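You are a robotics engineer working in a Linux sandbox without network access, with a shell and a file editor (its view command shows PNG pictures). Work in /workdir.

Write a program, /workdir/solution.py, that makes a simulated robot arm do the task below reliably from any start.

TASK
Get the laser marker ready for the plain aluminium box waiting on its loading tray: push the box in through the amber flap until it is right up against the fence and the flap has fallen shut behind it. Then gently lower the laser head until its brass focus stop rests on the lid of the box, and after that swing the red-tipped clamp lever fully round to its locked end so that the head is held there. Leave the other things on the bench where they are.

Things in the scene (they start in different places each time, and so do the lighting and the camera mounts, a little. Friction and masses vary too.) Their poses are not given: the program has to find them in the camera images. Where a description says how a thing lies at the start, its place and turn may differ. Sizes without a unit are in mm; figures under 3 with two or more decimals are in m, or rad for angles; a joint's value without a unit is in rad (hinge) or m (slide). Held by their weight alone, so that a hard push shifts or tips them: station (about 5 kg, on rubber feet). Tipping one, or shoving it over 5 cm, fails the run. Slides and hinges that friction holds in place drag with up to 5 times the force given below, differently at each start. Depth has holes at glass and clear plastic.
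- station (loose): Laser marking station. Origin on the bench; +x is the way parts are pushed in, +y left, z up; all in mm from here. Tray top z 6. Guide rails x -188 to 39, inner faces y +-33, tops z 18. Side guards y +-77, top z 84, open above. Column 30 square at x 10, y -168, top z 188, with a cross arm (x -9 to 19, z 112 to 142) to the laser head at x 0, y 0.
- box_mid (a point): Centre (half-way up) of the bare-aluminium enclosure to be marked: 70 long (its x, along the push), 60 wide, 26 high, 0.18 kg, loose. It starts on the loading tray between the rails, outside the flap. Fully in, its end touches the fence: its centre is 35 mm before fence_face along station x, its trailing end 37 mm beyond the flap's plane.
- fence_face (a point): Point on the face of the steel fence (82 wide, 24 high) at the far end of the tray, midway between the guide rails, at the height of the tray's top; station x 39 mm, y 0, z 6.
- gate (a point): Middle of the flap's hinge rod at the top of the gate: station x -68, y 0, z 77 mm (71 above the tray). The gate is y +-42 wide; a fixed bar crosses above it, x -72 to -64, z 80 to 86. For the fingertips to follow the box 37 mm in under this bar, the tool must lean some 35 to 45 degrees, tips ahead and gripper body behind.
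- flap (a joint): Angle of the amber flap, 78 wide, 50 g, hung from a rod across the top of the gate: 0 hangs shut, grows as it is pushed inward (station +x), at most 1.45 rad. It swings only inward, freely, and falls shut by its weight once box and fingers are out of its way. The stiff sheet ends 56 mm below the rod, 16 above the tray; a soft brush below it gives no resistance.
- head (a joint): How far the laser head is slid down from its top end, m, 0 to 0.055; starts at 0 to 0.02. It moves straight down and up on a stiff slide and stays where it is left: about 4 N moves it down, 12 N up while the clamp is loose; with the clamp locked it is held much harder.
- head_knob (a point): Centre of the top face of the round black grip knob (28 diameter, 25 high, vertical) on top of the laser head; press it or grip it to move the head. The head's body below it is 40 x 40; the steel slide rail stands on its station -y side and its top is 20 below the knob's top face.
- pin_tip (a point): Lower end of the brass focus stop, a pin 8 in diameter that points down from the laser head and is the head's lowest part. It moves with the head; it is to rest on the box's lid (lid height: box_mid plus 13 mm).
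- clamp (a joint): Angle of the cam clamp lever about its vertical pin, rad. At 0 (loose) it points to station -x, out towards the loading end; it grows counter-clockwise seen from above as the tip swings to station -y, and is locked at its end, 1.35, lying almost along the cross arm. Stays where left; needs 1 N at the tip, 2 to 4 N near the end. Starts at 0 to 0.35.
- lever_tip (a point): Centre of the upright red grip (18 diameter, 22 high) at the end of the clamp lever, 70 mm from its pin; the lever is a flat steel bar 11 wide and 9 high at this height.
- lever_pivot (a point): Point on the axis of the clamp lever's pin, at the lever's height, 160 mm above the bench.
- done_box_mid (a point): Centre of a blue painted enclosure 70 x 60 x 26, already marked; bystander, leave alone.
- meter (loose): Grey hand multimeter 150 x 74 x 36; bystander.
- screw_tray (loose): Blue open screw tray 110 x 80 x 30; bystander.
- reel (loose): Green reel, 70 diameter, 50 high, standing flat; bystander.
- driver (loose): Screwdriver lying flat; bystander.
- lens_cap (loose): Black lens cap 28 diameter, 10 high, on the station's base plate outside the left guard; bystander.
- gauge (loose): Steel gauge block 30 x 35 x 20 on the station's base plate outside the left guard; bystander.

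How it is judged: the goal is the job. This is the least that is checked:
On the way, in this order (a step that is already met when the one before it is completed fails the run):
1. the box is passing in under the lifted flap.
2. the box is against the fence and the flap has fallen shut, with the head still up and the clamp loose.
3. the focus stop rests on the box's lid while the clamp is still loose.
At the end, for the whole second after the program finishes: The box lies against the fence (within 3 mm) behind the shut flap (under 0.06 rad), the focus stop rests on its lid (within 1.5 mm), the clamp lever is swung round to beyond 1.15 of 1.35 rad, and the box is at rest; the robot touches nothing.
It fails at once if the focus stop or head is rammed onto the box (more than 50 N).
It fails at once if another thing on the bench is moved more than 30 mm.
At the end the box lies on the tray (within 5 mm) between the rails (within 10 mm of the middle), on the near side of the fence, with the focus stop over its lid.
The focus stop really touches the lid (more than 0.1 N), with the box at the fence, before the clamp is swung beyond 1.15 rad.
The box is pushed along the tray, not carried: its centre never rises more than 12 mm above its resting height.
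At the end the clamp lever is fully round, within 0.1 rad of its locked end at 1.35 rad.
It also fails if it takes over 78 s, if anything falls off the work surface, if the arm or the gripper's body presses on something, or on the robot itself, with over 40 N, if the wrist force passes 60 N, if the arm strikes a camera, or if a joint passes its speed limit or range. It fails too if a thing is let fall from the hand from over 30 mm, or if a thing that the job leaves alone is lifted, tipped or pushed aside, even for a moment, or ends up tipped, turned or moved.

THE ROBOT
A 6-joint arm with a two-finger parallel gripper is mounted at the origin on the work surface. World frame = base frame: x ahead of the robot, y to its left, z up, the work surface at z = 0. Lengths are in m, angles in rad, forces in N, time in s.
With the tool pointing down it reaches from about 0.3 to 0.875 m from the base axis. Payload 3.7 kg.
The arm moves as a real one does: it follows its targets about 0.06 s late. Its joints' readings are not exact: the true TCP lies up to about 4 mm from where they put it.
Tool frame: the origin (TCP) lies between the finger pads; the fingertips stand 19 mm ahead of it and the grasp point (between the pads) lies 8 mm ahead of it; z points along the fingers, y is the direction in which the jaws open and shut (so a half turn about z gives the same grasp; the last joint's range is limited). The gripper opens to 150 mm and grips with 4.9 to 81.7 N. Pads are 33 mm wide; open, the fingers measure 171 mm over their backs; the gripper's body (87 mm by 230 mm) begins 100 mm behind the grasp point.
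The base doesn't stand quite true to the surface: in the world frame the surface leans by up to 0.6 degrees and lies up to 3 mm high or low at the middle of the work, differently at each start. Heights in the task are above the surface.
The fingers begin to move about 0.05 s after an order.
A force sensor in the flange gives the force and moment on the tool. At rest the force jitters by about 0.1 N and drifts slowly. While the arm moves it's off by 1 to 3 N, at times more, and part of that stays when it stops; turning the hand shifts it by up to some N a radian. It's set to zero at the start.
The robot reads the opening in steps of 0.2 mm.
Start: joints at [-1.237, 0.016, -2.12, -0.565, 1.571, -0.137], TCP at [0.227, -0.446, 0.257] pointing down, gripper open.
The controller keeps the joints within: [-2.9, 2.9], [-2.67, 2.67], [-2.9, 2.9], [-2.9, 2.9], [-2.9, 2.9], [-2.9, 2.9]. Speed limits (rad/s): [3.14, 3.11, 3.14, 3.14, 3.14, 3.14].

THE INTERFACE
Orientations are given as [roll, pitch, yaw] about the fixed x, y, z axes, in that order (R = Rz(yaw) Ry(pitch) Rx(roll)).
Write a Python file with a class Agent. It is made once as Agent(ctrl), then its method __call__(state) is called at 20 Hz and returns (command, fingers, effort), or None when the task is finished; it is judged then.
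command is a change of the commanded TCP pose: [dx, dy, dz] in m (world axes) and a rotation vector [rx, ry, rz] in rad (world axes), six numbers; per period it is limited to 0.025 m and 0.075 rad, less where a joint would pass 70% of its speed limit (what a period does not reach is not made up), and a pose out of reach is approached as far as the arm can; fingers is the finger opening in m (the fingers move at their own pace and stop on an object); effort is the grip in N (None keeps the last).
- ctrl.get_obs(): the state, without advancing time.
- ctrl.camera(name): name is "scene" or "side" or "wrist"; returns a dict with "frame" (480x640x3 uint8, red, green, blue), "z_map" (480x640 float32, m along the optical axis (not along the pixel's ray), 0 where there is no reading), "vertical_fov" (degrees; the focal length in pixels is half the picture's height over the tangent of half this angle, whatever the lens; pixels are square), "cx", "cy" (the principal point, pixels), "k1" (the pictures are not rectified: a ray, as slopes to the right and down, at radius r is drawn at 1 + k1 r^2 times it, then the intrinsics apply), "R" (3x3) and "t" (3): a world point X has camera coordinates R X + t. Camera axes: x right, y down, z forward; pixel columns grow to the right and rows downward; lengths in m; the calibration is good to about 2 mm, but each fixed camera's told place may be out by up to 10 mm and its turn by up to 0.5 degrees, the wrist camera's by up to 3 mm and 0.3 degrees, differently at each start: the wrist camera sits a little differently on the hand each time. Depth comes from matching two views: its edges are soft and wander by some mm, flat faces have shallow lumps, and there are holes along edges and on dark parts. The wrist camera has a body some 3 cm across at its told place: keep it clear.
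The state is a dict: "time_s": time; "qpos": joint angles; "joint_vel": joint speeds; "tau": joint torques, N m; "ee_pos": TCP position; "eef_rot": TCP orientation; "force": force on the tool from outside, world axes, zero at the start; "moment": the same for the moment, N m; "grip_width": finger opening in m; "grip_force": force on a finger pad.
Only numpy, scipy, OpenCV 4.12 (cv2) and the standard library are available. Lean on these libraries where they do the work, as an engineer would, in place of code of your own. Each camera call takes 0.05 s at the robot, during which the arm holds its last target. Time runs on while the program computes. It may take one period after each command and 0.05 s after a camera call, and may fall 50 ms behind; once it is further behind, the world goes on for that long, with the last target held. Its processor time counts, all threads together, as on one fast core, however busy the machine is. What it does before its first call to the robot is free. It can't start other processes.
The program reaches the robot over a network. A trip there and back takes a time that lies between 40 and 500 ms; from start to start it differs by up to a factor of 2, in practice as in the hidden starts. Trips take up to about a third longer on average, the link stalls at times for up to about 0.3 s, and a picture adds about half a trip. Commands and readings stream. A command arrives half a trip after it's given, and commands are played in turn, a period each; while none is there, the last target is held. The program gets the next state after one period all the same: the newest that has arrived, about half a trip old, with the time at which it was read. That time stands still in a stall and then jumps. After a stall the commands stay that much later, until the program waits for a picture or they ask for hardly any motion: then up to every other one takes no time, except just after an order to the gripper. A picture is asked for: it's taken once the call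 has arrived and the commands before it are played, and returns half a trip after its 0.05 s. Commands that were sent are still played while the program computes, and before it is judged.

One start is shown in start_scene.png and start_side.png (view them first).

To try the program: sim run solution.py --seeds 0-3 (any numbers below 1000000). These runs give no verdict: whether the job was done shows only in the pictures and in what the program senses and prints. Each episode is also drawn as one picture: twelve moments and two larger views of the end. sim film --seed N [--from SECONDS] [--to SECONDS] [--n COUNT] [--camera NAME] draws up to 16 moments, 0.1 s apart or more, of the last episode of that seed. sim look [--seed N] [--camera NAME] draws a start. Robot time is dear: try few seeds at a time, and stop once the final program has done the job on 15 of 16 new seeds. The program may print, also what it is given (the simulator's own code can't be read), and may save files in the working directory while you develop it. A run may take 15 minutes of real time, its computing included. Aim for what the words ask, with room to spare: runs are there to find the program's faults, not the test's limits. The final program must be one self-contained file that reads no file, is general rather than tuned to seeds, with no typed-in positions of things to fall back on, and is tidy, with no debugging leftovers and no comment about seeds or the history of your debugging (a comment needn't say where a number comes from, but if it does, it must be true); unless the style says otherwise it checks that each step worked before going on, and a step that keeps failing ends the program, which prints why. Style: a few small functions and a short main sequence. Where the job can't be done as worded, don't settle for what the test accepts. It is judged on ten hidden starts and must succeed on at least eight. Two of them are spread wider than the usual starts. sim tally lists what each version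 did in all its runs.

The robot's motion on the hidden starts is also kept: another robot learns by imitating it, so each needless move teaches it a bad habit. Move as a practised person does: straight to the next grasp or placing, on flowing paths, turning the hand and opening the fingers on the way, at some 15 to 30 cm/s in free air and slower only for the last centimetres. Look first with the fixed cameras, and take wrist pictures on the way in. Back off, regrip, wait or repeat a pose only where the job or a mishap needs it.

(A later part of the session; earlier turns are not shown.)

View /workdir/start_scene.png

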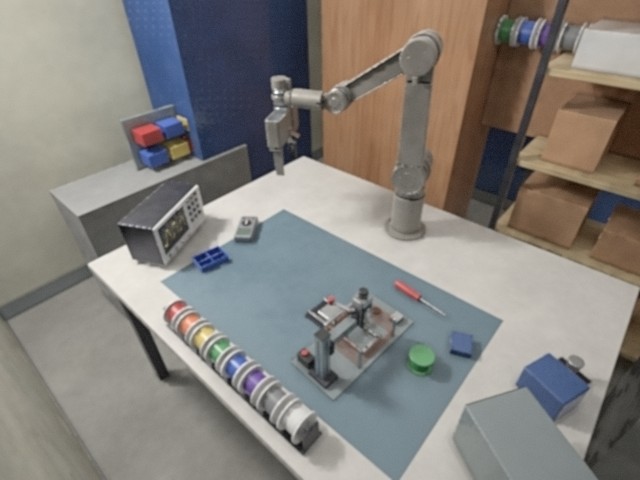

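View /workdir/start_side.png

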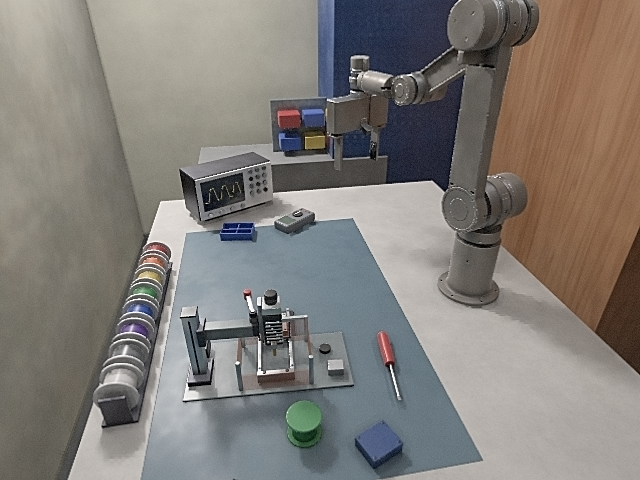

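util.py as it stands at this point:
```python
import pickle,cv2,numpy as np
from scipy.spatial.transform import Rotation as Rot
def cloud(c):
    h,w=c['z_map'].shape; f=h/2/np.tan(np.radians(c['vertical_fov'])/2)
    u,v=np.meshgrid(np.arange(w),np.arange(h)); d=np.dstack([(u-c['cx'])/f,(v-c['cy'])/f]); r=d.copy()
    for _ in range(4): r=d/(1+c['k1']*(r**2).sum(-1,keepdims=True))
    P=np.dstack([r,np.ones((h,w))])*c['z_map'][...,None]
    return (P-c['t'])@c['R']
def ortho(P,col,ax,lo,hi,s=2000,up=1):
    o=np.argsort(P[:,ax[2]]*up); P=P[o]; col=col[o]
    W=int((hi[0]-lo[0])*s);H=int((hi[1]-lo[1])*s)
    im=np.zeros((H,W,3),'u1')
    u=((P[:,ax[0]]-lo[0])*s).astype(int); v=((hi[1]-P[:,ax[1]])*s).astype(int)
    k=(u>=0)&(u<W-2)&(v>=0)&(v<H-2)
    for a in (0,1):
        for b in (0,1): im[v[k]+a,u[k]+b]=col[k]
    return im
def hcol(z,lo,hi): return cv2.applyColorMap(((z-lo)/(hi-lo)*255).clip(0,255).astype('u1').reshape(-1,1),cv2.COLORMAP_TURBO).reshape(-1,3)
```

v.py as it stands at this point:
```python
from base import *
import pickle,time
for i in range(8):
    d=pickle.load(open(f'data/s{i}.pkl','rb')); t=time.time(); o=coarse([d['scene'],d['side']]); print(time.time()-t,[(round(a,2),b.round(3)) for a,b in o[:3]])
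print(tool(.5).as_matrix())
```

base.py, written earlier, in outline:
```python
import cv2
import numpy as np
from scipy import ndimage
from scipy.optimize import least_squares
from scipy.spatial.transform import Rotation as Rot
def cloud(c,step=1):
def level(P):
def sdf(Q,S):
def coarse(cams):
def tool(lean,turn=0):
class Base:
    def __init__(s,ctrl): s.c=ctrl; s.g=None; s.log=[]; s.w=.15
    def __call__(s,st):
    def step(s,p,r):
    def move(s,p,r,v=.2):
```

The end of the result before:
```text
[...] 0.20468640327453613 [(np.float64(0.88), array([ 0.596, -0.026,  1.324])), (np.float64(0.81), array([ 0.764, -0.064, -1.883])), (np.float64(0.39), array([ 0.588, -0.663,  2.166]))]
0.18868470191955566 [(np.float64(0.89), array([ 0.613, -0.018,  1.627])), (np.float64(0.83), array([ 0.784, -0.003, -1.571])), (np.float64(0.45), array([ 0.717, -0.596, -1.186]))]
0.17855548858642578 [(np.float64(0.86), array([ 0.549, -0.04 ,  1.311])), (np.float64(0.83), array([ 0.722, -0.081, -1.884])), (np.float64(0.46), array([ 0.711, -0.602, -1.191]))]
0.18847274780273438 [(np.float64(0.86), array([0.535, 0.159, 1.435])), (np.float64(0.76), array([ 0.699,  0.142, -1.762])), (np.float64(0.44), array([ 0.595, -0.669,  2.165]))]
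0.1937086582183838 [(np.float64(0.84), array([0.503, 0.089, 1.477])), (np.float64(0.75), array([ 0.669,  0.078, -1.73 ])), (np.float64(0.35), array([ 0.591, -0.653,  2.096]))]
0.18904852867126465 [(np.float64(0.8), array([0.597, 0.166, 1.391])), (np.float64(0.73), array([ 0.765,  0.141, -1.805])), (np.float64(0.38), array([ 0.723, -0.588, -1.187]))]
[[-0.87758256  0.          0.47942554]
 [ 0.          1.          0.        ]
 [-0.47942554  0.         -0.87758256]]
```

```bash
cd /workdir; cat > tail1.py <<'E'
import pickle
class Agent(Base):
    def main(s):
        cams=[s.c.camera('scene'),s.c.camera('side')]
        x=coarse(cams)[0][1]; S=Rot.from_euler('z',x[2]); o=np.array([x[0],x[1],0]); D={'x':x,'v':[]}
        for p,lean,turn,w in [((-.16,0,.25),15,0,.15),((-.2,0,.18),30,0,.15),((-.22,0,.13),42,0,.0),((-.225,0,.07),48,0,0),((-.13,0,.25),15,0,0),((0,0,.26),0,0,0),((0.05,-.05,.28),0,0,.15),((0.05,-.05,.28),0,1.3,.15)]:
            s.w=w
            yield from s.move(o+S.apply(p),S*tool(np.radians(lean),turn))
            yield from s.wait(8)
            D['v'].append((s.c.camera('wrist'),s.c.get_obs(),s.c.camera('side'))); print(s.st['time_s'],s.st['qpos'].round(2),(s.st['ee_pos']-s.p).round(4),s.st['force'].round(1))
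        D['log']=s.log
        pickle.dump(D,open('/workdir/data/e_%.2f.pkl'%x[2],'wb'))
E
cat base.py tail1.py > ex.py; sim run ex.py --seeds 0-1; ls data pics
```

```text
seed 0: ran (20.52 s, 0.36 s of it while the program computed)
  peaks (forces smoothed over 0.04 s; joint_speed as a share of its limit): {'wrist_N': 1.77, 'joint_speed': 0.25}
  printed:
    4.7917 [-0.39 -0.01 -2.19 -0.59  1.83  1.49] [-0.     -0.      0.0002] [ 5.3 -4.3  1.8]
    6.4 [-0.6   0.14 -2.29 -0.7   2.07  1.24] [-0.     -0.0001  0.0001] [ 5.7 -4.2  3.5]
    7.8 [-0.72  0.3  -2.29 -0.67  2.23  1.04] [ 0.0004 -0.0003  0.0007] [ 5.8 -4.2  4.8]
    9.2417 [-0.77  0.49 -2.29 -0.75  2.3   0.94] [ 0.0003 -0.0001  0.0006] [ 5.  -5.3  5.7]
    11.7667 [-0.33  0.   -2.19 -0.62  1.83  1.55] [0.0001 0.0001 0.0007] [ 5.7 -3.9  1.5]
    13.7083 [ 0.05  0.12 -2.   -0.54  1.57  1.94] [ 0.0003 -0.0002 -0.0001] [ 5.5 -4.1 -0.2]
    15.2333 [ 0.1   0.25 -1.77 -0.44  1.57  1.98] [-0.0001 -0.0005 -0.0004] [ 5.6 -4.4 -0.1]
    18.6417 [ 0.1   0.25 -1.77 -0.44  1.57  0.68] [-0.     -0.0002  0.0002] [-5.2 -0.8  0.2]
seed 1: ran (20.53 s, 0.29 s of it while the program computed)
  peaks (forces smoothed over 0.04 s; joint_speed as a share of its limit): {'wrist_N': 1.78, 'joint_speed': 0.25}
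  printed:
    5.4917 [-0.16  0.18 -1.9  -0.39  1.8   1.08] [ 0.0001 -0.0001  0.0003] [-0.3 -1.2 -1.6]
    7.0083 [-0.31  0.36 -1.84 -0.31  1.99  0.88] [ 0.0004 -0.0003  0.0007] [ 0.1 -1.9 -3.5]
    8.325 [-0.39  0.52 -1.72 -0.15  2.11  0.72] [ 0.0004 -0.0004  0.0011] [-0.4 -1.7 -5. ]
    9.7 [-0.42  0.67 -1.69 -0.15  2.16  0.64] [ 0.0002 -0.0002  0.0006] [-0.1 -1.5 -5.6]
    12.1167 [-0.11  0.16 -1.93 -0.41  1.81  1.13] [-0.0001  0.0001  0.0005] [-0.3 -1.9 -2. ]
    13.9833 [ 0.24  0.1  -2.01 -0.55  1.57  1.5 ] [-0.0001 -0.0003  0.0005] [-0.7 -0.1 -0.1]
    15.45 [ 0.33  0.2  -1.82 -0.46  1.57  1.59] [-0.0001  0.0002 -0.0002] [-0.5 -0.8  0. ]
    18.7667 [ 0.33  0.2  -1.83 -0.46  1.57  0.29] [-0.     -0.0002  0.0003] [2.6 6.7 0.1]
seed 0 drawn, picture: /workdir/pics/film_10_0.png
seed 1 drawn, picture: /workdir/pics/film_10_1.png
2 run
data:
e_1.26.pkl
e_1.88.pkl
s0.pkl
s1.pkl
s2.pkl
s3.pkl
s4.pkl
s5.pkl
s6.pkl
s7.pkl

pics:
all_scene.png
all_side.png
film_10_0.png
film_10_1.png
g.png
o.png
w.png
z.png
```

```bash
cd /workdir; cat > v.py <<'E'
from util import *
for n in('1.26','1.88'):
    D=pickle.load(open(f'data/e_{n}.pkl','rb'))
    im=[v[0]['frame'][...,::-1] for v in D['v']]+[D['v'][3][2]['frame'][...,::-1]]
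    cv2.imwrite(f'pics/e{n}.png',np.vstack([np.hstack(im[i:i+3]) for i in(0,3,6)]))
    im=[hcol((cloud(v[0])[...,2]).ravel(),-.01,.22).reshape(480,640,3)*(v[0]['z_map']>0)[...,None] for v in D['v']];im+=[im[0]*0]
    cv2.imwrite(f'pics/d{n}.png',np.vstack([np.hstack(im[i:i+3]) for i in(0,3,6)]))
E
python3 v.py
```

View /workdir/pics/e1.26.png

View /workdir/pics/d1.26.png

View /workdir/pics/e1.88.png

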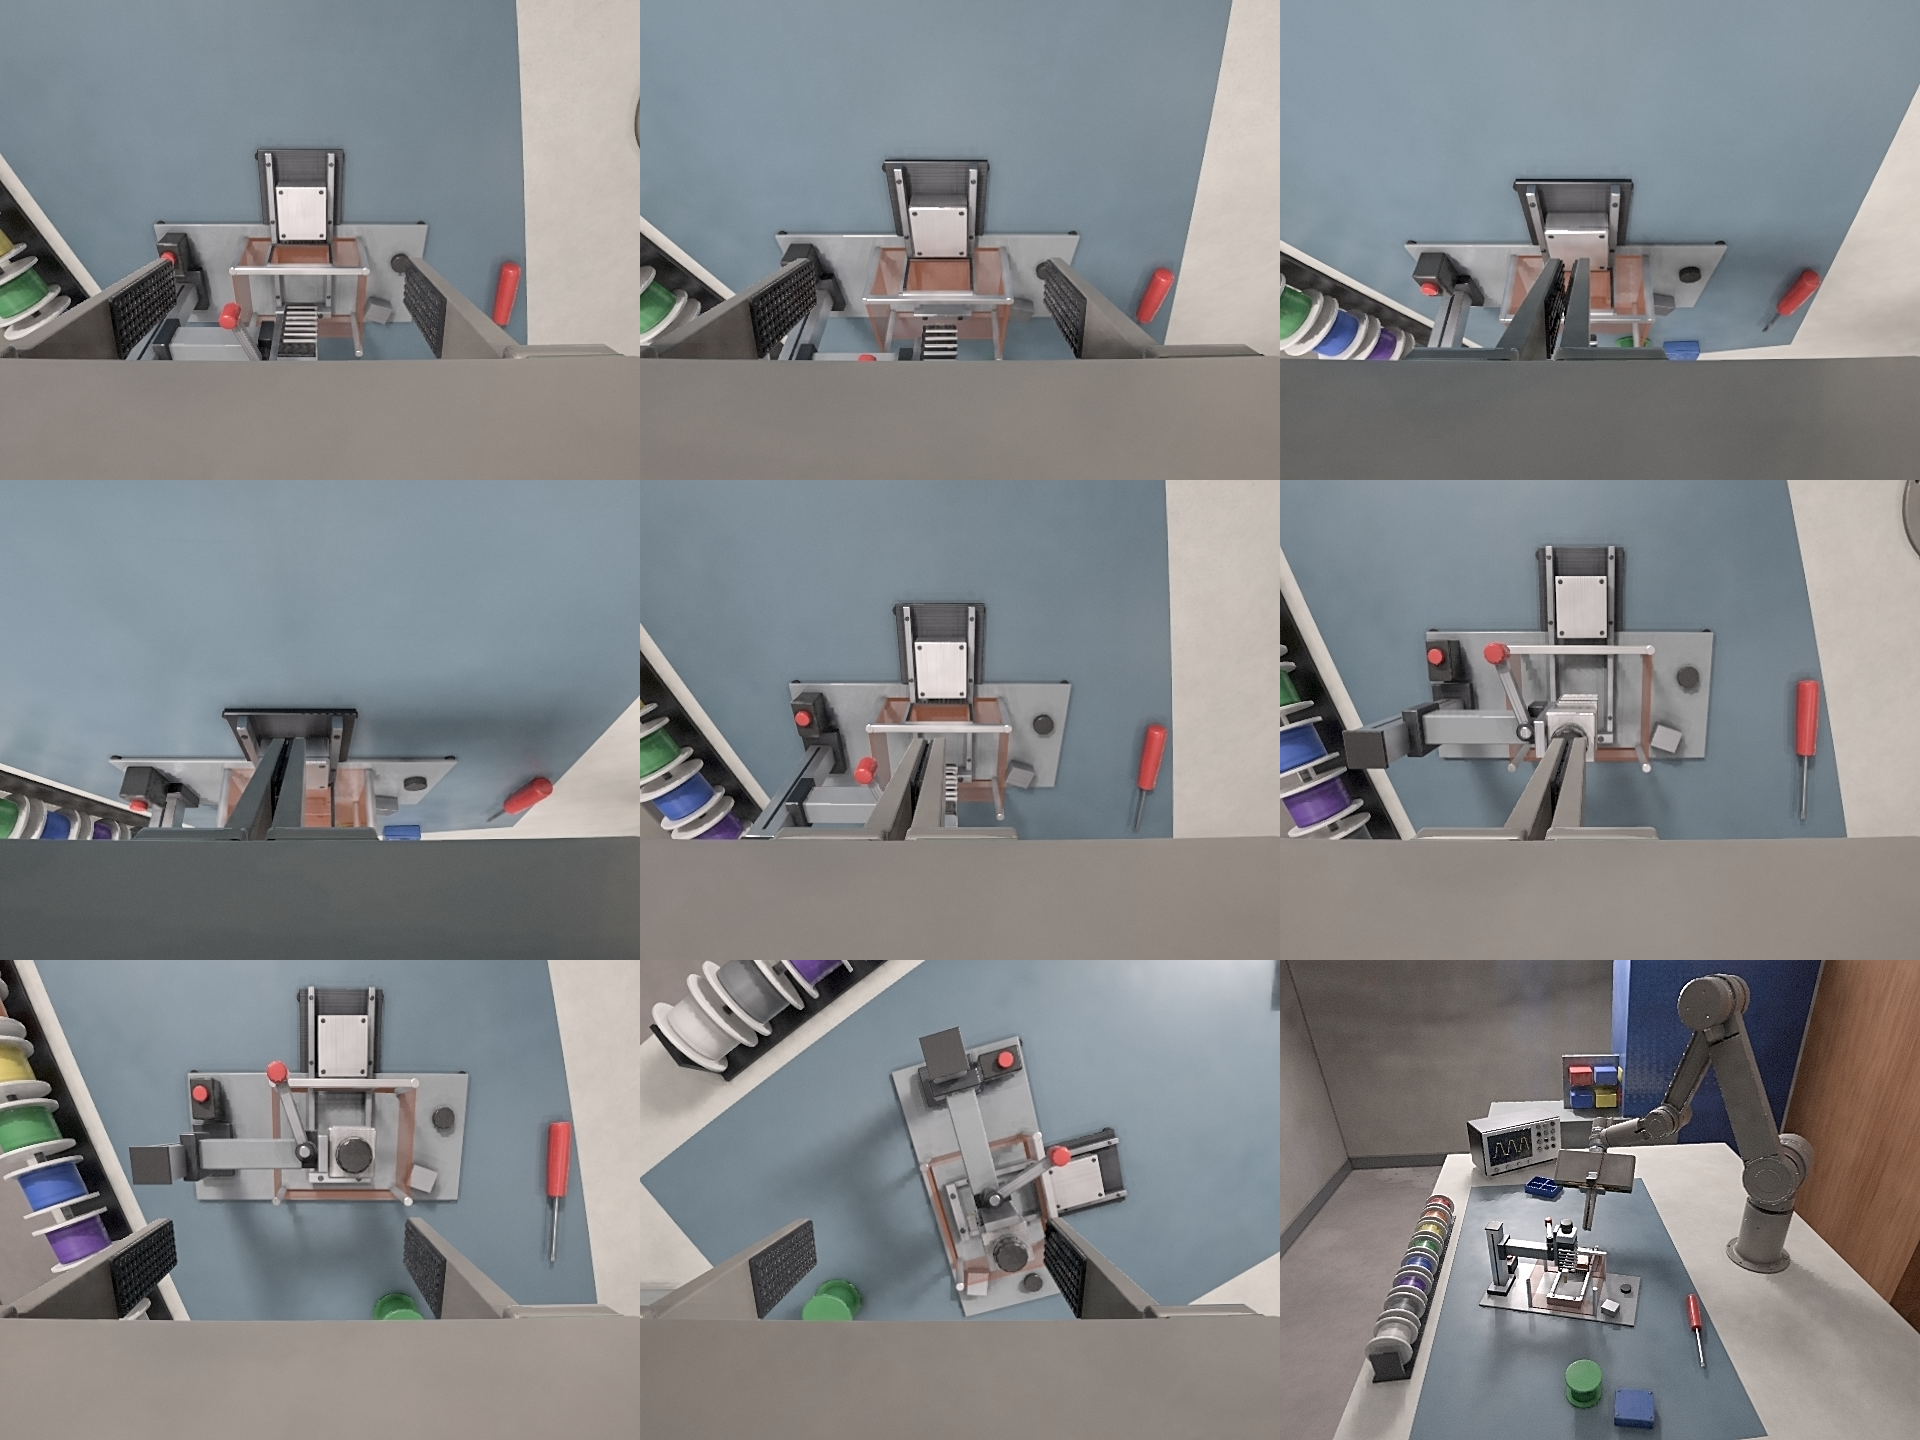

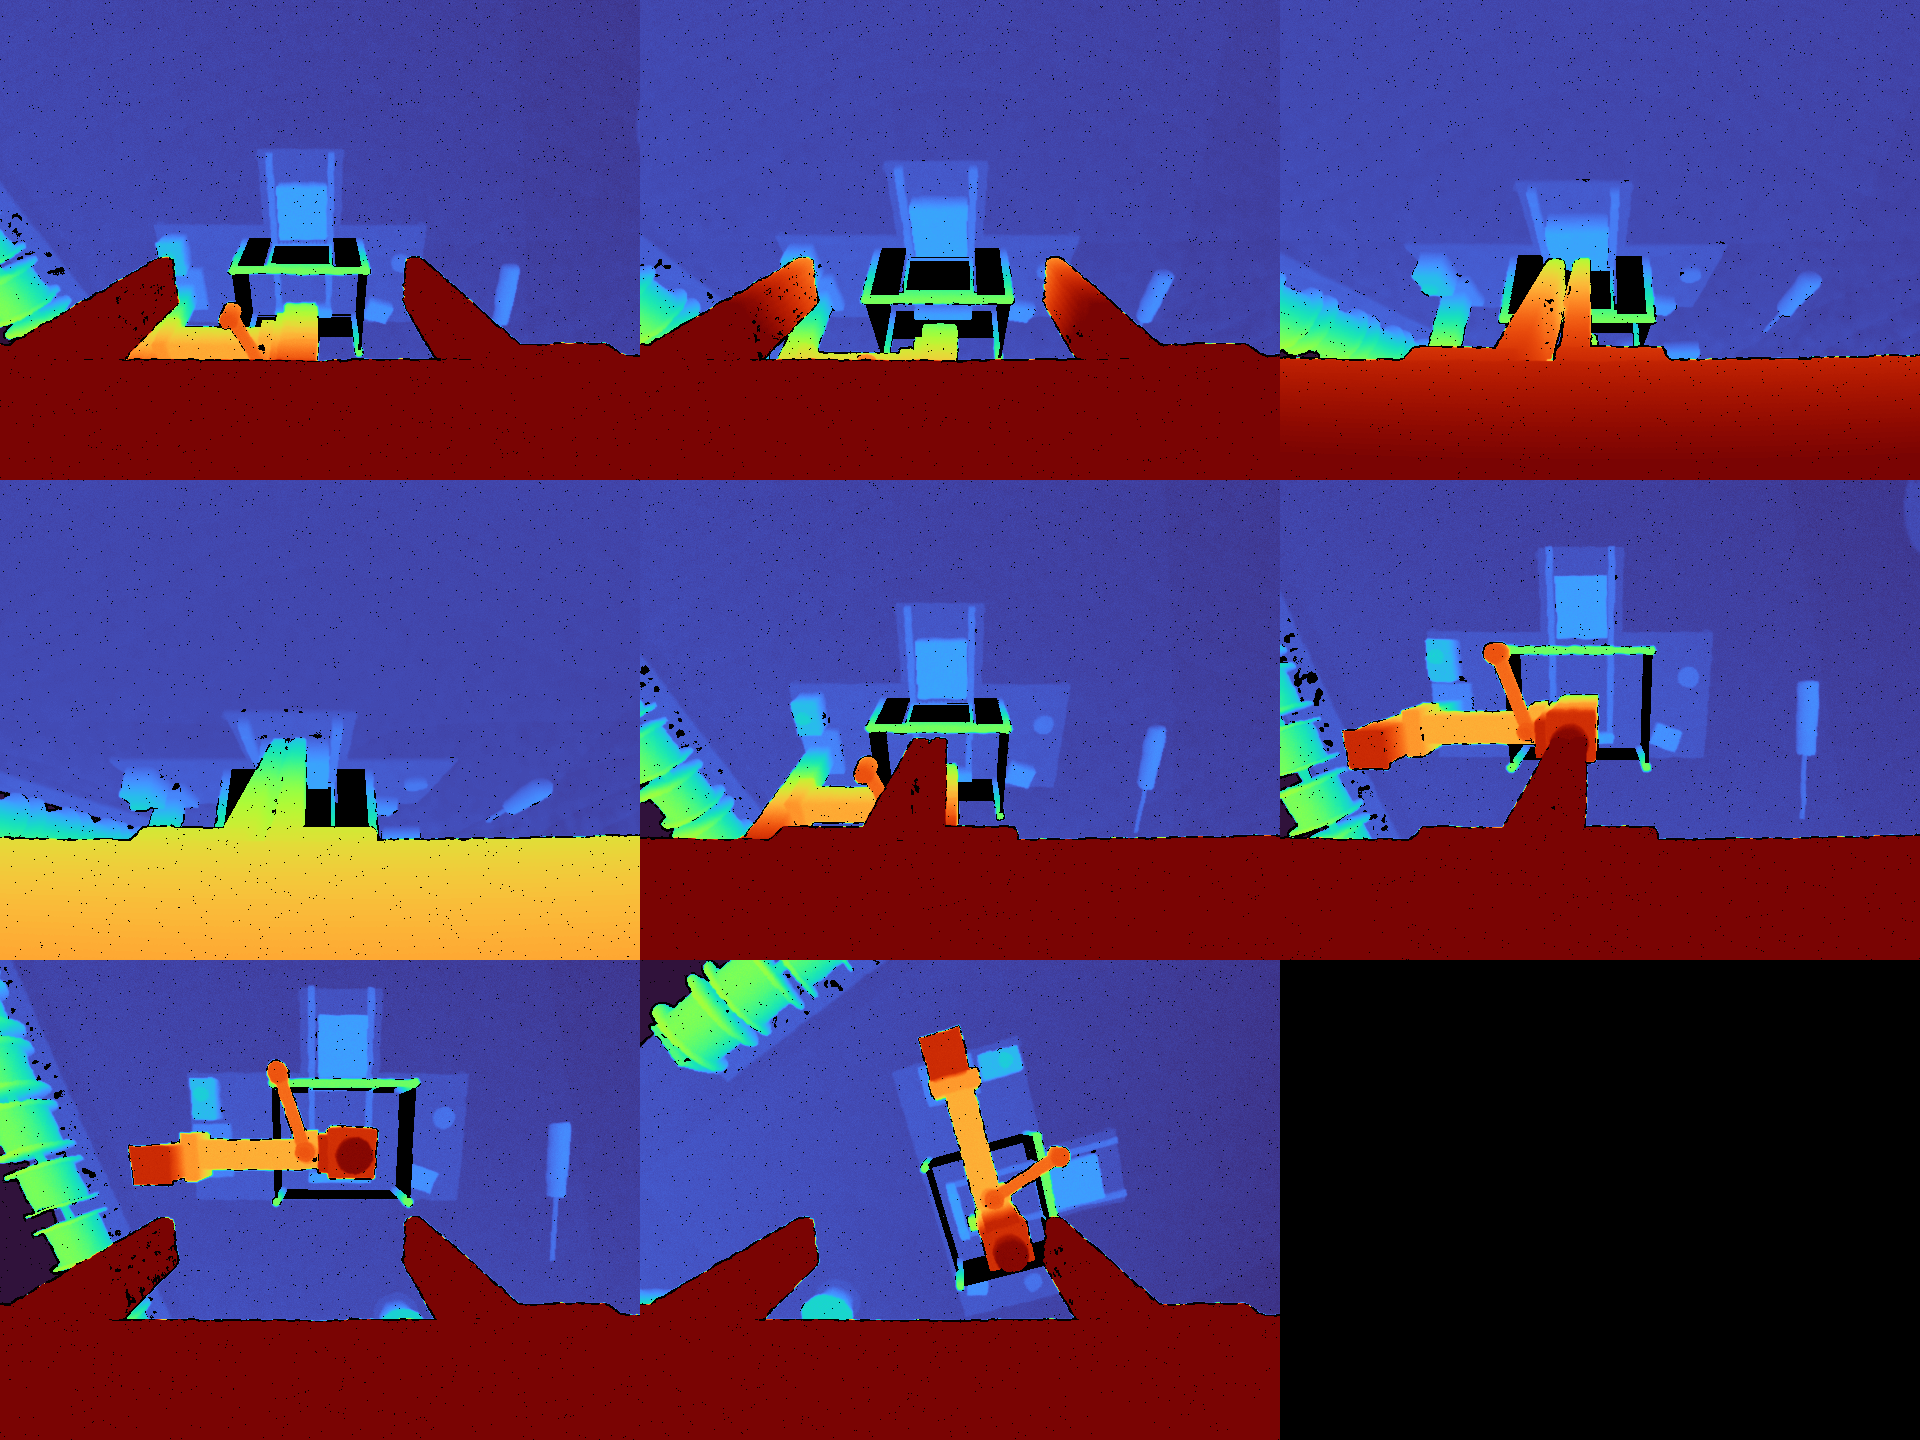

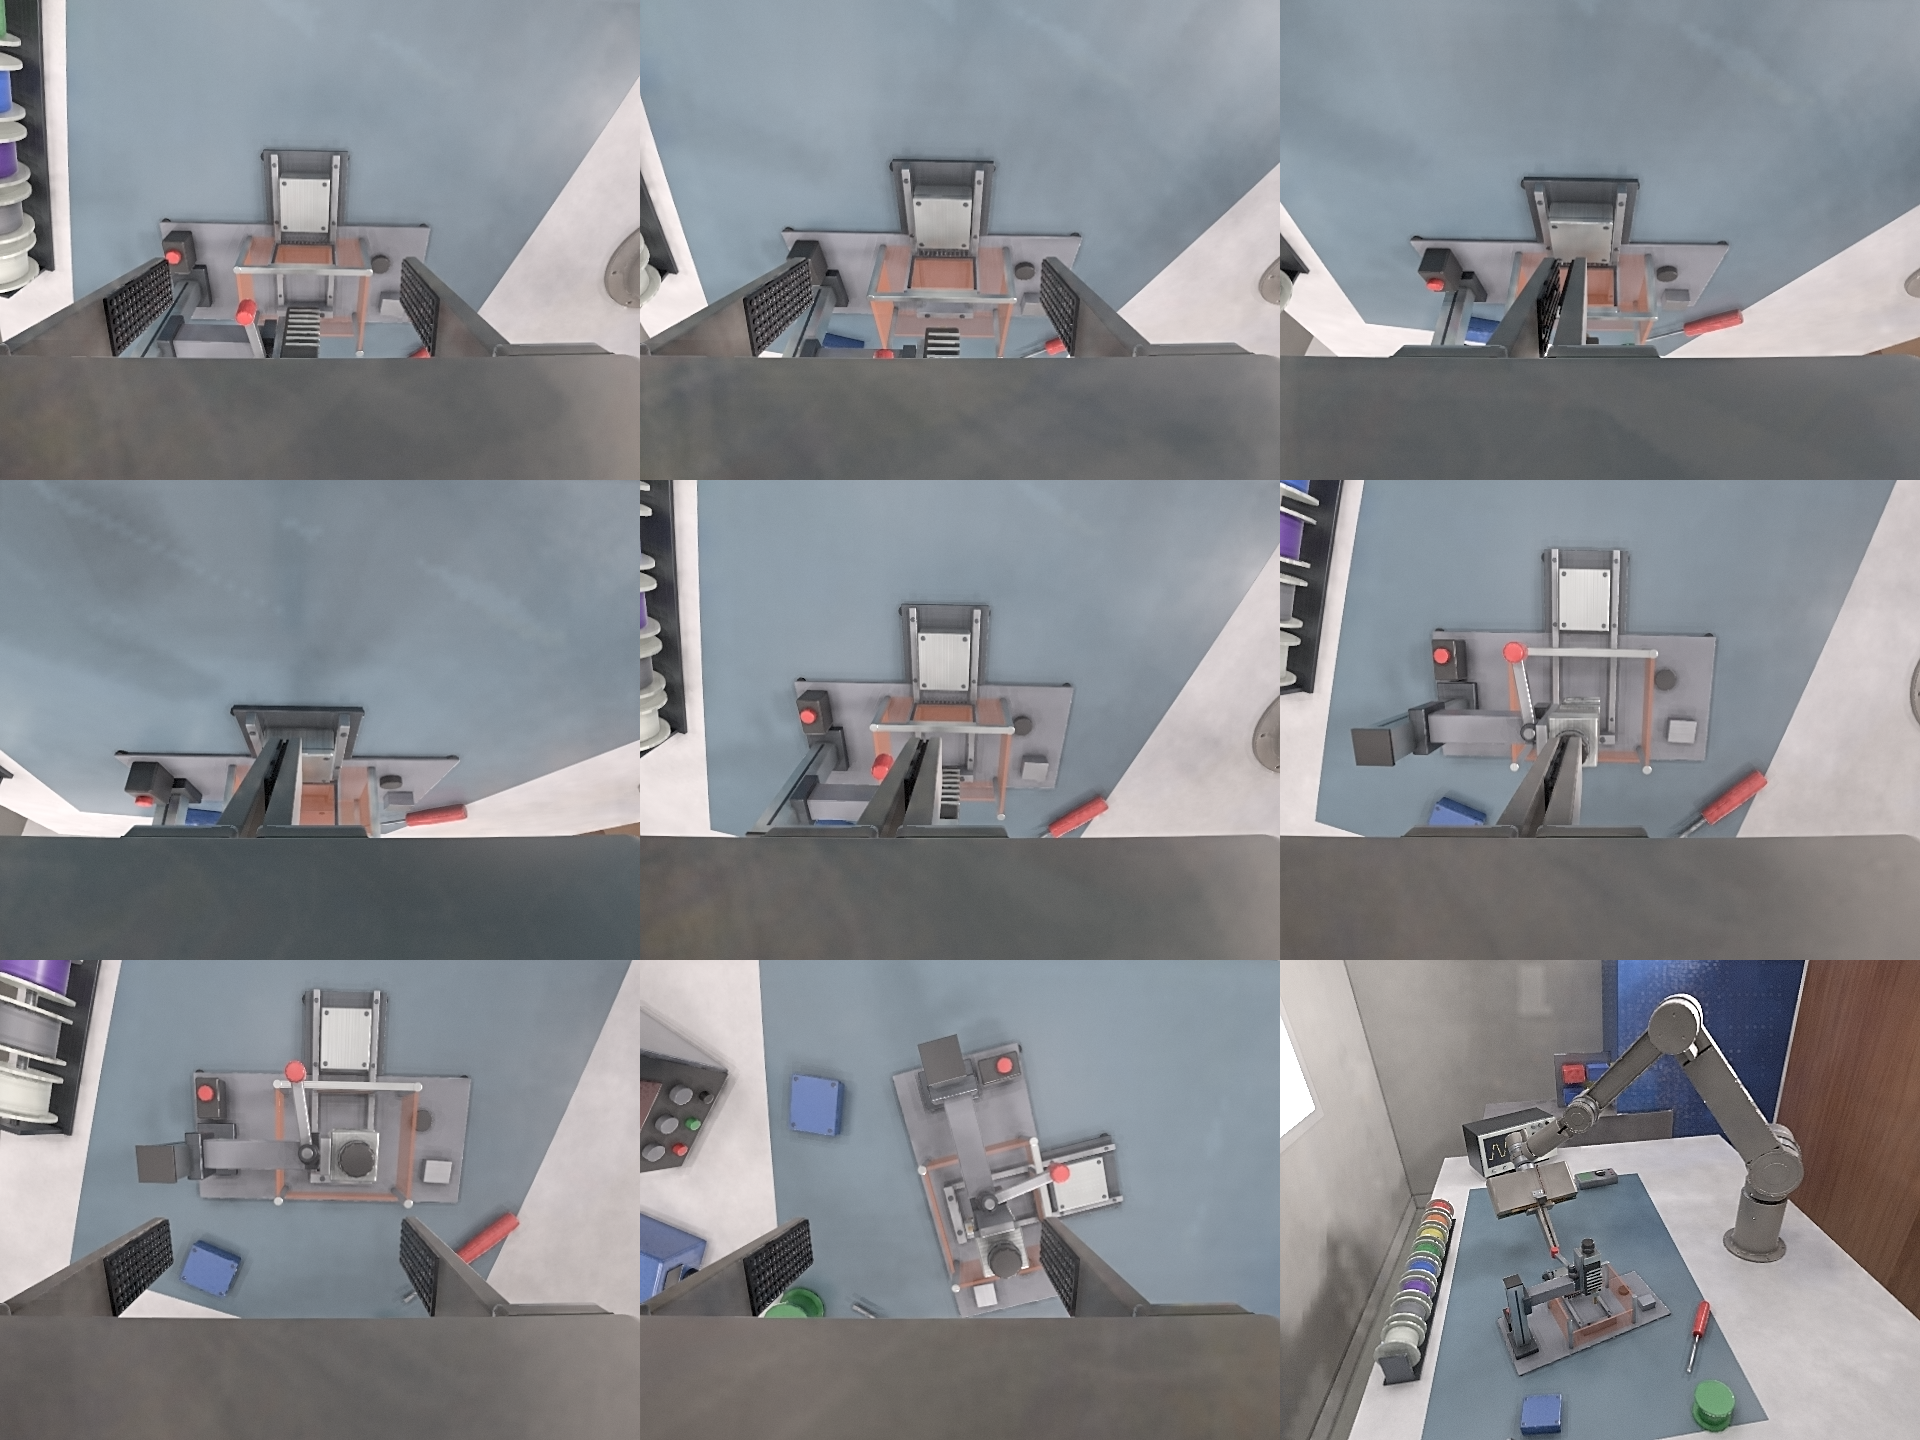

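```bash
cd /workdir; cat > v.py <<'E'
from util import *
import base
D=pickle.load(open(f'data/e_1.26.pkl','rb')); x=D['x']; S=Rot.from_euler('z',x[2]).as_matrix()
Ps=[]
for i in (0,1,4,5,6,7):
    c,st,_=D['v'][i]; P=cloud(c); z=c['z_map']
    g=cv2.morphologyEx(z,cv2.MORPH_GRADIENT,np.ones((3,3)))
    P=P[(z>.24)&(g<.006)]; w=base.level(P); print(w, w[:2]@x[:2]+w[2]); P[:,2]-=P[:,:2]@w[:2]+w[2]
    Ps.append((P-[x[0],x[1],0])@S)
P=np.vstack(Ps); P=P[(abs(P[:,1]+.03)<.2)&(abs(P[:,0]+.06)<.16)]
def grid(im,lo,hi,s):
    for a in range(int(lo[0]*1000),int(hi[0]*1000),20):
        u=int((a/1000-lo[0])*s); im[::4,u]=200; cv2.putText(im,str(a),(u+2,12),0,.4,(255,255,255))
    for a in range(int(lo[1]*1000),int(hi[1]*1000),20):
        u=int((hi[1]-a/1000)*s)-1; im[u,::4]=200; cv2.putText(im,str(a),(2,u-2),0,.4,(255,255,255))
    return im
s=3500
lo,hi=(-.22,-.22),(.1,.16)
a=grid(ortho(P,hcol(np.sqrt(P[:,2].clip(0)),0,.46),(0,1,2),lo,hi,s),lo,hi,s)
cv2.imwrite('pics/o.png',a)
Q=P[abs(P[:,1])<.025]
lo,hi=(-.22,-.02),(.16,.22)
b=grid(ortho(Q,hcol(Q[:,1],-.025,.025),(0,2,1),lo,hi,s),lo,hi,s)
c=grid(ortho(P,hcol(P[:,0],-.2,.1),(1,2,0),lo,hi,s),lo,hi,s)
cv2.imwrite('pics/z.png',np.vstack([b,c]))
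E
python3 v.py
```

View /workdir/pics/o.png

View /workdir/pics/z.png

```text
[0.01058357 0.00911439 0.00221286] 0.008776282659363071
[0.00927698 0.00732458 0.00345712] 0.009145733536944608
[0.00995415 0.00793948 0.00227202] 0.008383657775656302
[0.00914847 0.00811618 0.00168085] 0.007377364651285903
[0.00856461 0.00665575 0.00180107] 0.00704253168187858
[0.00382653 0.01131981 0.00374143] 0.006893509673959044
```

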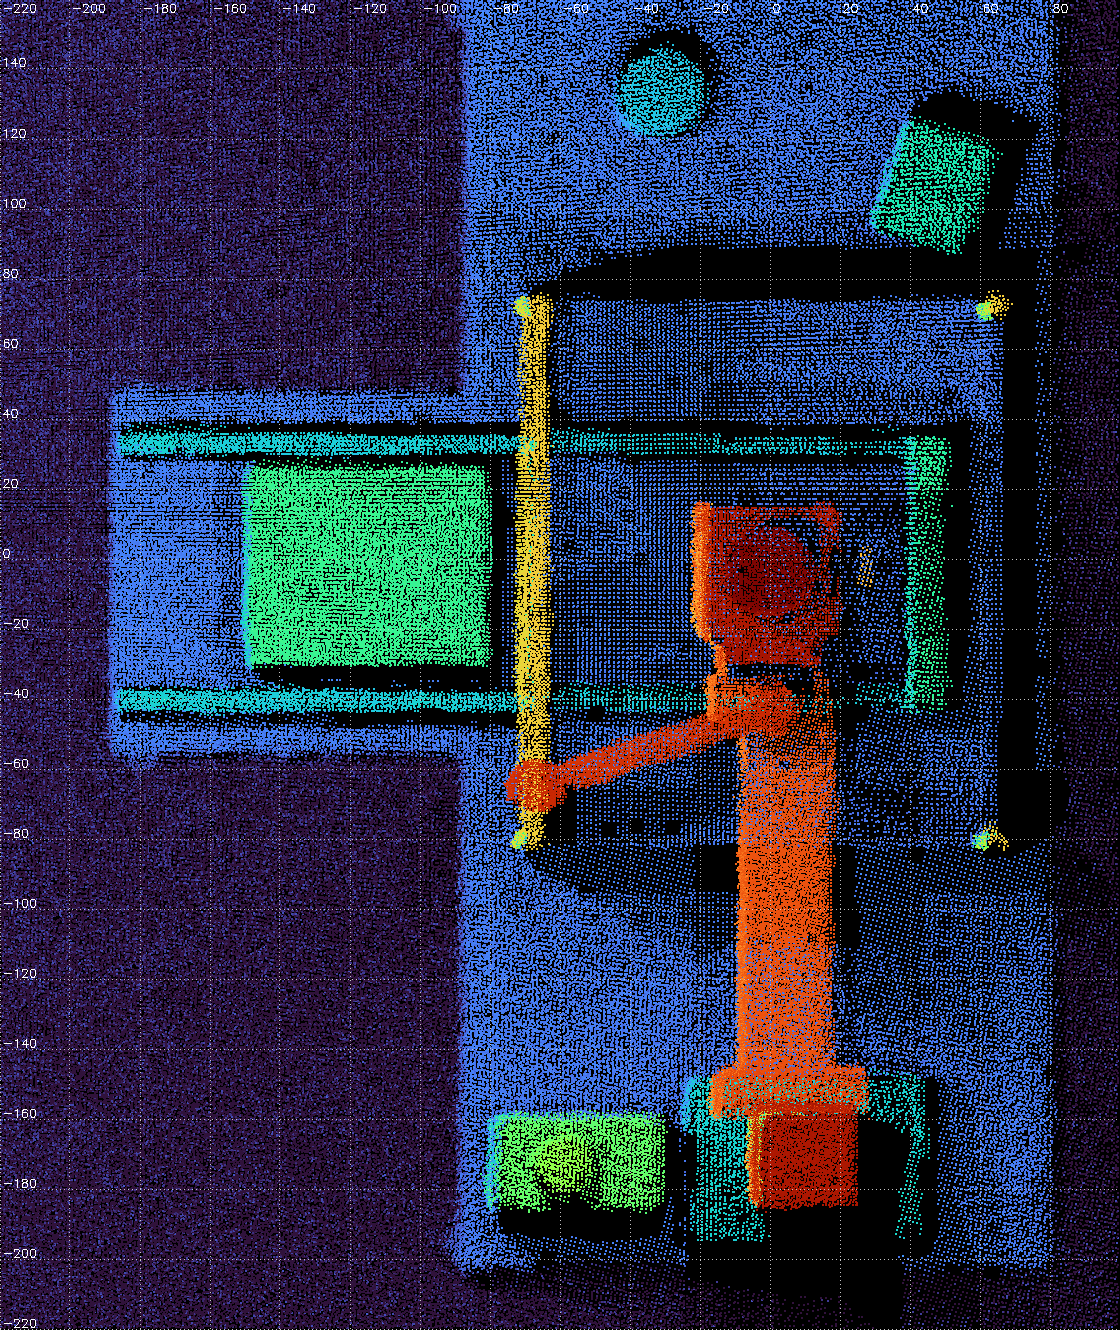

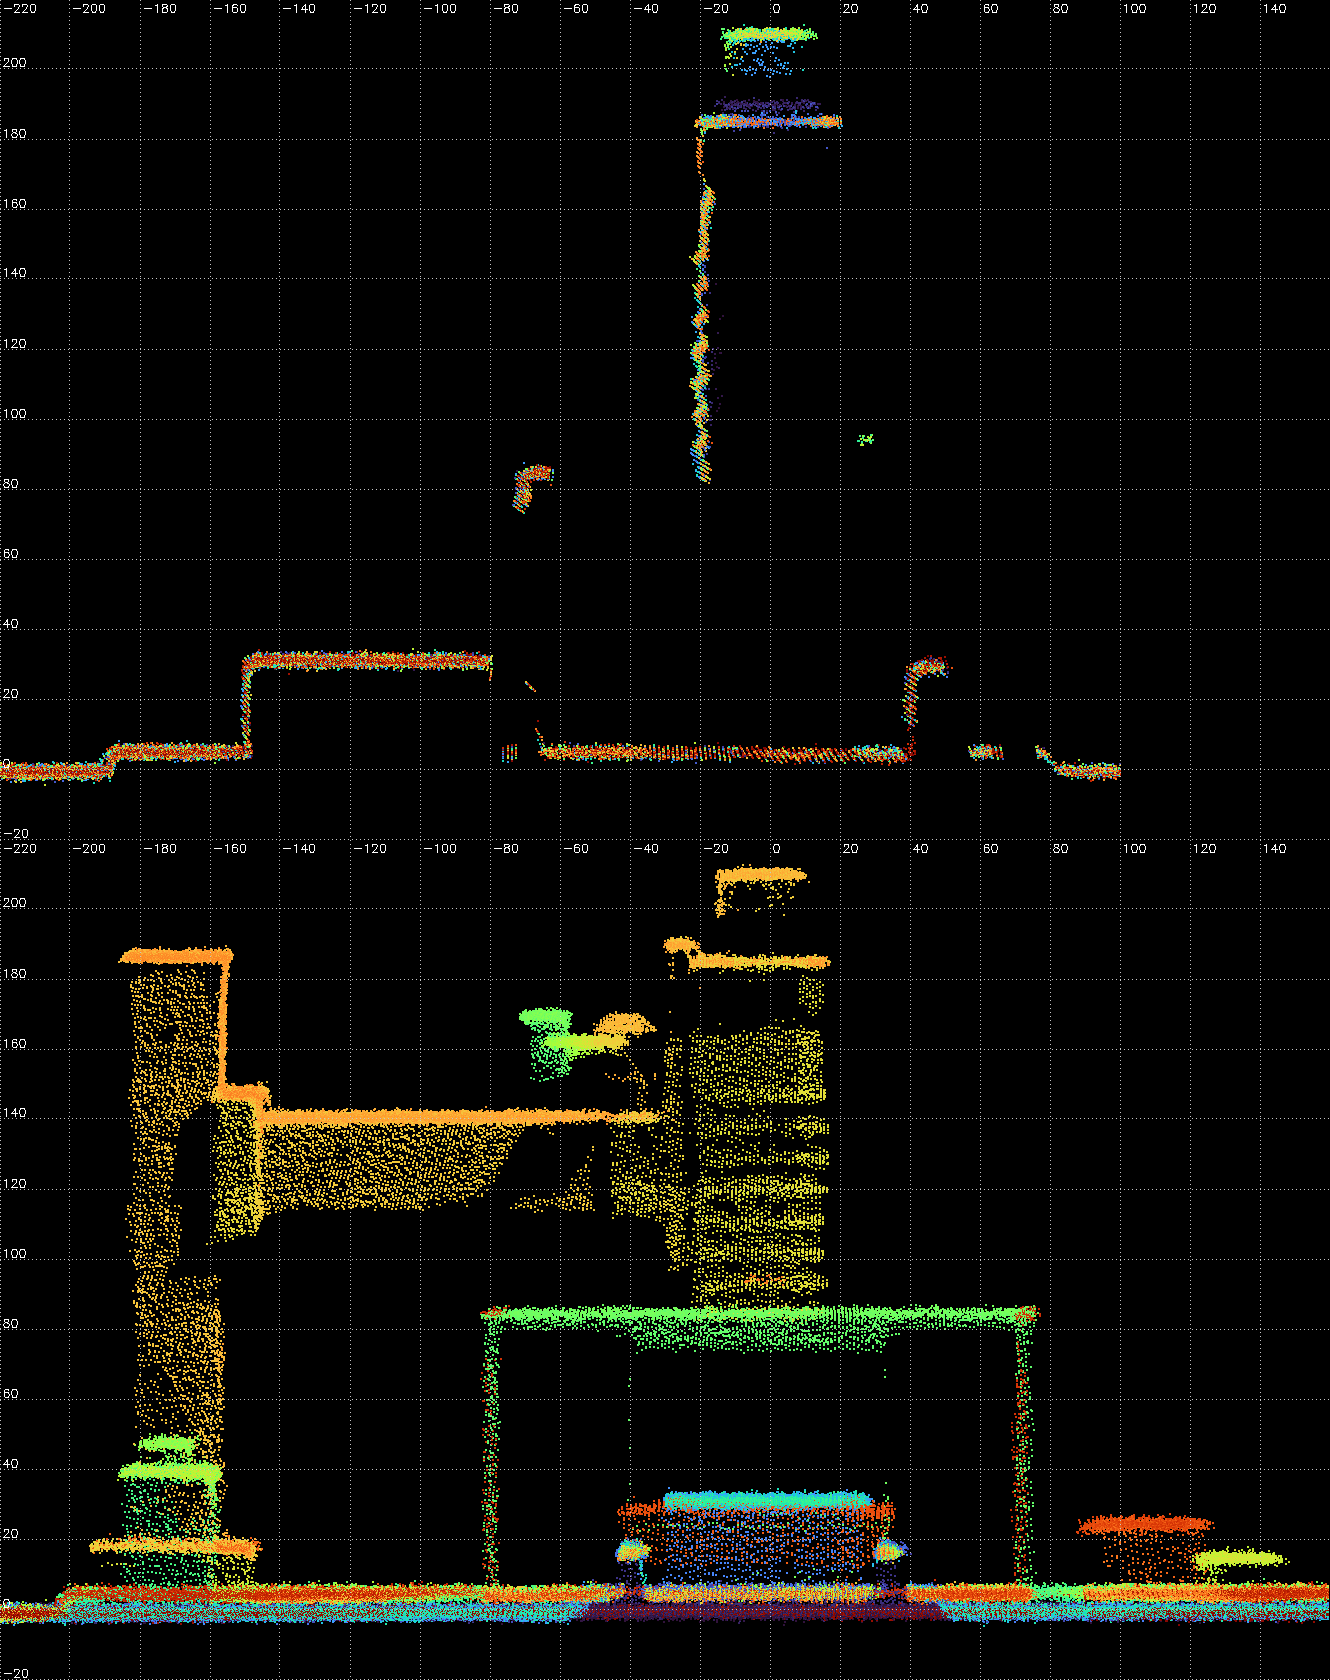

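```bash
cd /workdir; cat >> base.py <<'E'
ST=np.array([[-88,82,-200,170,-20,6],[-188,-88,-52,52,-20,6],[-188,39,33,41,0,18],[-188,39,-41,-33,0,18],[39,51,-41,41,0,30],
 [-72,-64,-80,80,80,86],[-71,-65,-39,39,74,80],[-71,-65,73,79,0,86],[-71,-65,-79,-73,0,86],[-5,25,-183,-153,0,188],[-9,19,-153,-30,112,142],[-20,20,-28,20,85,175],
 [-78,-28,-182,-155,0,40],[-24,46,-191,-145,0,19],[-15,28,-156,-141,106,149]])/1e3
def smooth(c,near=.15):
    c=dict(c); z=c['z_map']; g=cv2.morphologyEx(z,cv2.MORPH_GRADIENT,np.ones((3,3)))
    c['z_map']=np.where((g<.008)&(z>near),z,0); return c
def fine(c,st,R,o):
    P,_=cloud(smooth(c)); T=(P-st['ee_pos'])@Rot.from_euler('xyz',st['eef_rot']).as_matrix(); P=P[T[:,2]>.03]
    Q=(P-o)@R; k=(Q[:,0]<-.1)&(abs(Q[:,1])>.06)|(Q[:,0]<-.21); k&=np.hypot(Q[:,0]+.15,Q[:,1])<.22
    w=level(P[k]); n=np.array([-w[0],-w[1],1]); n/=np.linalg.norm(n)
    R=Rot.align_vectors([n],[R[:,2]])[0].as_matrix()@R; o=np.r_[o[:2],o[:2]@w[:2]+w[2]]
    Q=(P-o)@R; Q=Q[(Q[:,2]>.011)&(Q[:,0]>-.21)&(Q[:,0]<.06)&(Q[:,1]<.09)&(Q[:,1]>-.2)]
    lid=Q[(abs(Q[:,2]-.032)<.004)&(abs(Q[:,1])<.04)&(Q[:,0]<.025)]
    Q=Q[::max(1,len(Q)//1200)]
    def f(p):
        S=np.vstack([ST,[p[4],p[4]+.07,p[5]-.03,p[5]+.03,0,.032]])
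        return sdf((Q-p[:3])@Rot.from_euler('z',p[3]).as_matrix(),S)
    p=[0,0,0,0,np.percentile(lid[:,0],2),0]
    for sc in(.004,.0012):
        r=least_squares(f,p,loss='cauchy',f_scale=sc,max_nfev=12,x_scale=[1,1,1,10,1,1],xtol=1e-3,ftol=1e-3); p=r.x
    return R@Rot.from_euler('z',p[3]).as_matrix(),o+R@p[:3],p,np.mean(abs(r.fun)<.002)
E
cat > v.py <<'E'
from base import *
import pickle,time
np.set_printoptions(precision=1,suppress=True)
for n in('1.26','1.88'):
    D=pickle.load(open(f'data/e_{n}.pkl','rb')); x=D['x']
    for c,st,_ in D['v']:
      for e in ([0,0,0],[.01,-.01,.05]):
        y=x+e
        t=time.time(); R,o,p,q=fine(c,st,Rot.from_euler('z',y[2]).as_matrix(),np.r_[y[:2],0]); print(round(time.time()-t,2),o*1e3,Rot.from_matrix(R).as_euler('xyz')*1e3,p[2]*1e3,p[4:]*1e3,round(q,2))
E
OMP_NUM_THREADS=1 python3 v.py
```

```text
0.2 [542.1  97.1   7.5] [  -5.1   -7.7 1258.2] -0.24094275452822525 [-150.5    5.6] 0.87
0.16 [541.8  97.3   7.6] [  -5.2   -8.3 1257.6] -0.32820592722645947 [-150.5    0.8] 0.87
0.15 [541.1  96.5   8.3] [  -4.7   -7.4 1255.3] -0.19927721611981578 [-150.5   -0.1] 0.92
0.18 [541.2  96.5   8.4] [  -4.7   -7.7 1256.2] -0.159588331987941 [-150.3   -0.2] 0.92
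0.15 [540.7  95.2   8.9] [  -4.1   -7.5 1257.1] -0.11059502961753084 [-150.     3.9] 0.95
0.2 [540.6  95.2   8.9] [  -4.1   -7.9 1257.7] -0.1697855026849398 [-149.8    3.9] 0.94
0.13 [540.8  94.2   7.8] [  -3.7   -2.1 1254.5] -0.2818835215857144 [-149.9    3.7] 0.9
0.17 [540.7  94.1   8. ] [  -3.5   -3.3 1254.7] -0.3917235146690969 [-149.7    0.2] 0.89
0.14 [541.2  97.4   7.5] [  -5.1   -7.6 1258.7] -0.1280219265675894 [-150.4    5.1] 0.92
0.13 [541.3  97.5   7.6] [  -4.8   -8.5 1258.5] -0.25117983013081546 [-150.5    0.9] 0.92
0.13 [541.4  97.4   6.5] [  -4.6   -9.3 1260.5] -0.3265770783922066 [-148.9    4.7] 0.78
0.13 [541.4  97.4   6.6] [  -4.7  -10.2 1261.2] -0.45922760619047176 [-150.4    1.1] 0.79
0.15 [541.1  97.2   6.3] [  -4.4   -9.  1262.8] -0.1872563597680016 [-151.5    6. ] 0.75
0.14 [541.2  96.7   6.4] [  -4.2   -9.6 1260.8] -0.3166070291479183 [-148.1    0.3] 0.75
0.14 [538.7  95.8   6.4] [  -0.5  -11.7 1257. ] -0.05080215631475954 [-147.8    4. ] 0.72
0.14 [538.7  96.    6.4] [  -0.2  -12.3 1256.7] -0.16396457333002573 [-147.9    0.4] 0.72
0.12 [504.4 195.2   2.8] [   4.    -3.9 1864.4] -0.24307495694545234 [-161.6   -2.4] 0.89
0.17 [504.5 195.3   2.9] [   3.9   -3.9 1863.6] -0.2416924428229703 [-161.8    2.9] 0.89
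0.12 [503.9 194.3   3.6] [   4.4   -3.2 1862.4] -0.14364289377313472 [-162.1   -2.1] 0.93
0.17 [503.9 194.3   3.6] [   4.3   -3.4 1863.2] -0.20819974113640424 [-162.1   -2.4] 0.94
0.14 [504.  193.3   4.1] [   4.7   -3.6 1863.6] -0.13911466714226084 [-161.6   -2.5] 0.95
0.14 [503.9 193.4   4.1] [   4.8   -3.9 1863. ] -0.24003941065967302 [-161.7   -2.4] 0.95
0.14 [505.  192.3   3.4] [   5.     1.  1863.2] -0.18032796237501164 [-160.8   -0.6] 0.91
0.23 [504.9 192.5   3.5] [   5.3   -0.4 1862.7] -0.31674388521448965 [-161.    -0.7] 0.91
0.14 [504.2 195.    2.8] [   4.    -3.5 1865.4] -0.0761577124798799 [-161.4    2.8] 0.95
0.17 [504.3 195.    2.8] [   4.    -3.3 1865.6] -0.08534734744300407 [-161.5   -2.3] 0.95
0.13 [503.7 195.4   1.7] [   4.1   -4.2 1864.5] -0.20860214005871425 [-159.8   -2.6] 0.79
0.15 [503.7 196.    1.8] [   4.   -6. 1862.] -0.513795985709525 [-161.4   -2.5] 0.79
0.13 [503.9 194.3   1.6] [   3.8   -5.3 1869.4] -0.22837512049200848 [-157.4   -1.4] 0.74
0.2 [503.9 193.8   1.5] [   4.3   -2.6 1869.9] -0.0112659557128234 [-162.1    3.4] 0.74
0.14 [500.  194.4   1.7] [   6.    -5.1 1859.8] -0.28766938206608583 [-158.7   -2.1] 0.71
0.16 [500.2 193.3   1.7] [   6.1   -5.5 1872.5] -0.35161004334443846 [-161.9    0.6] 0.71
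```

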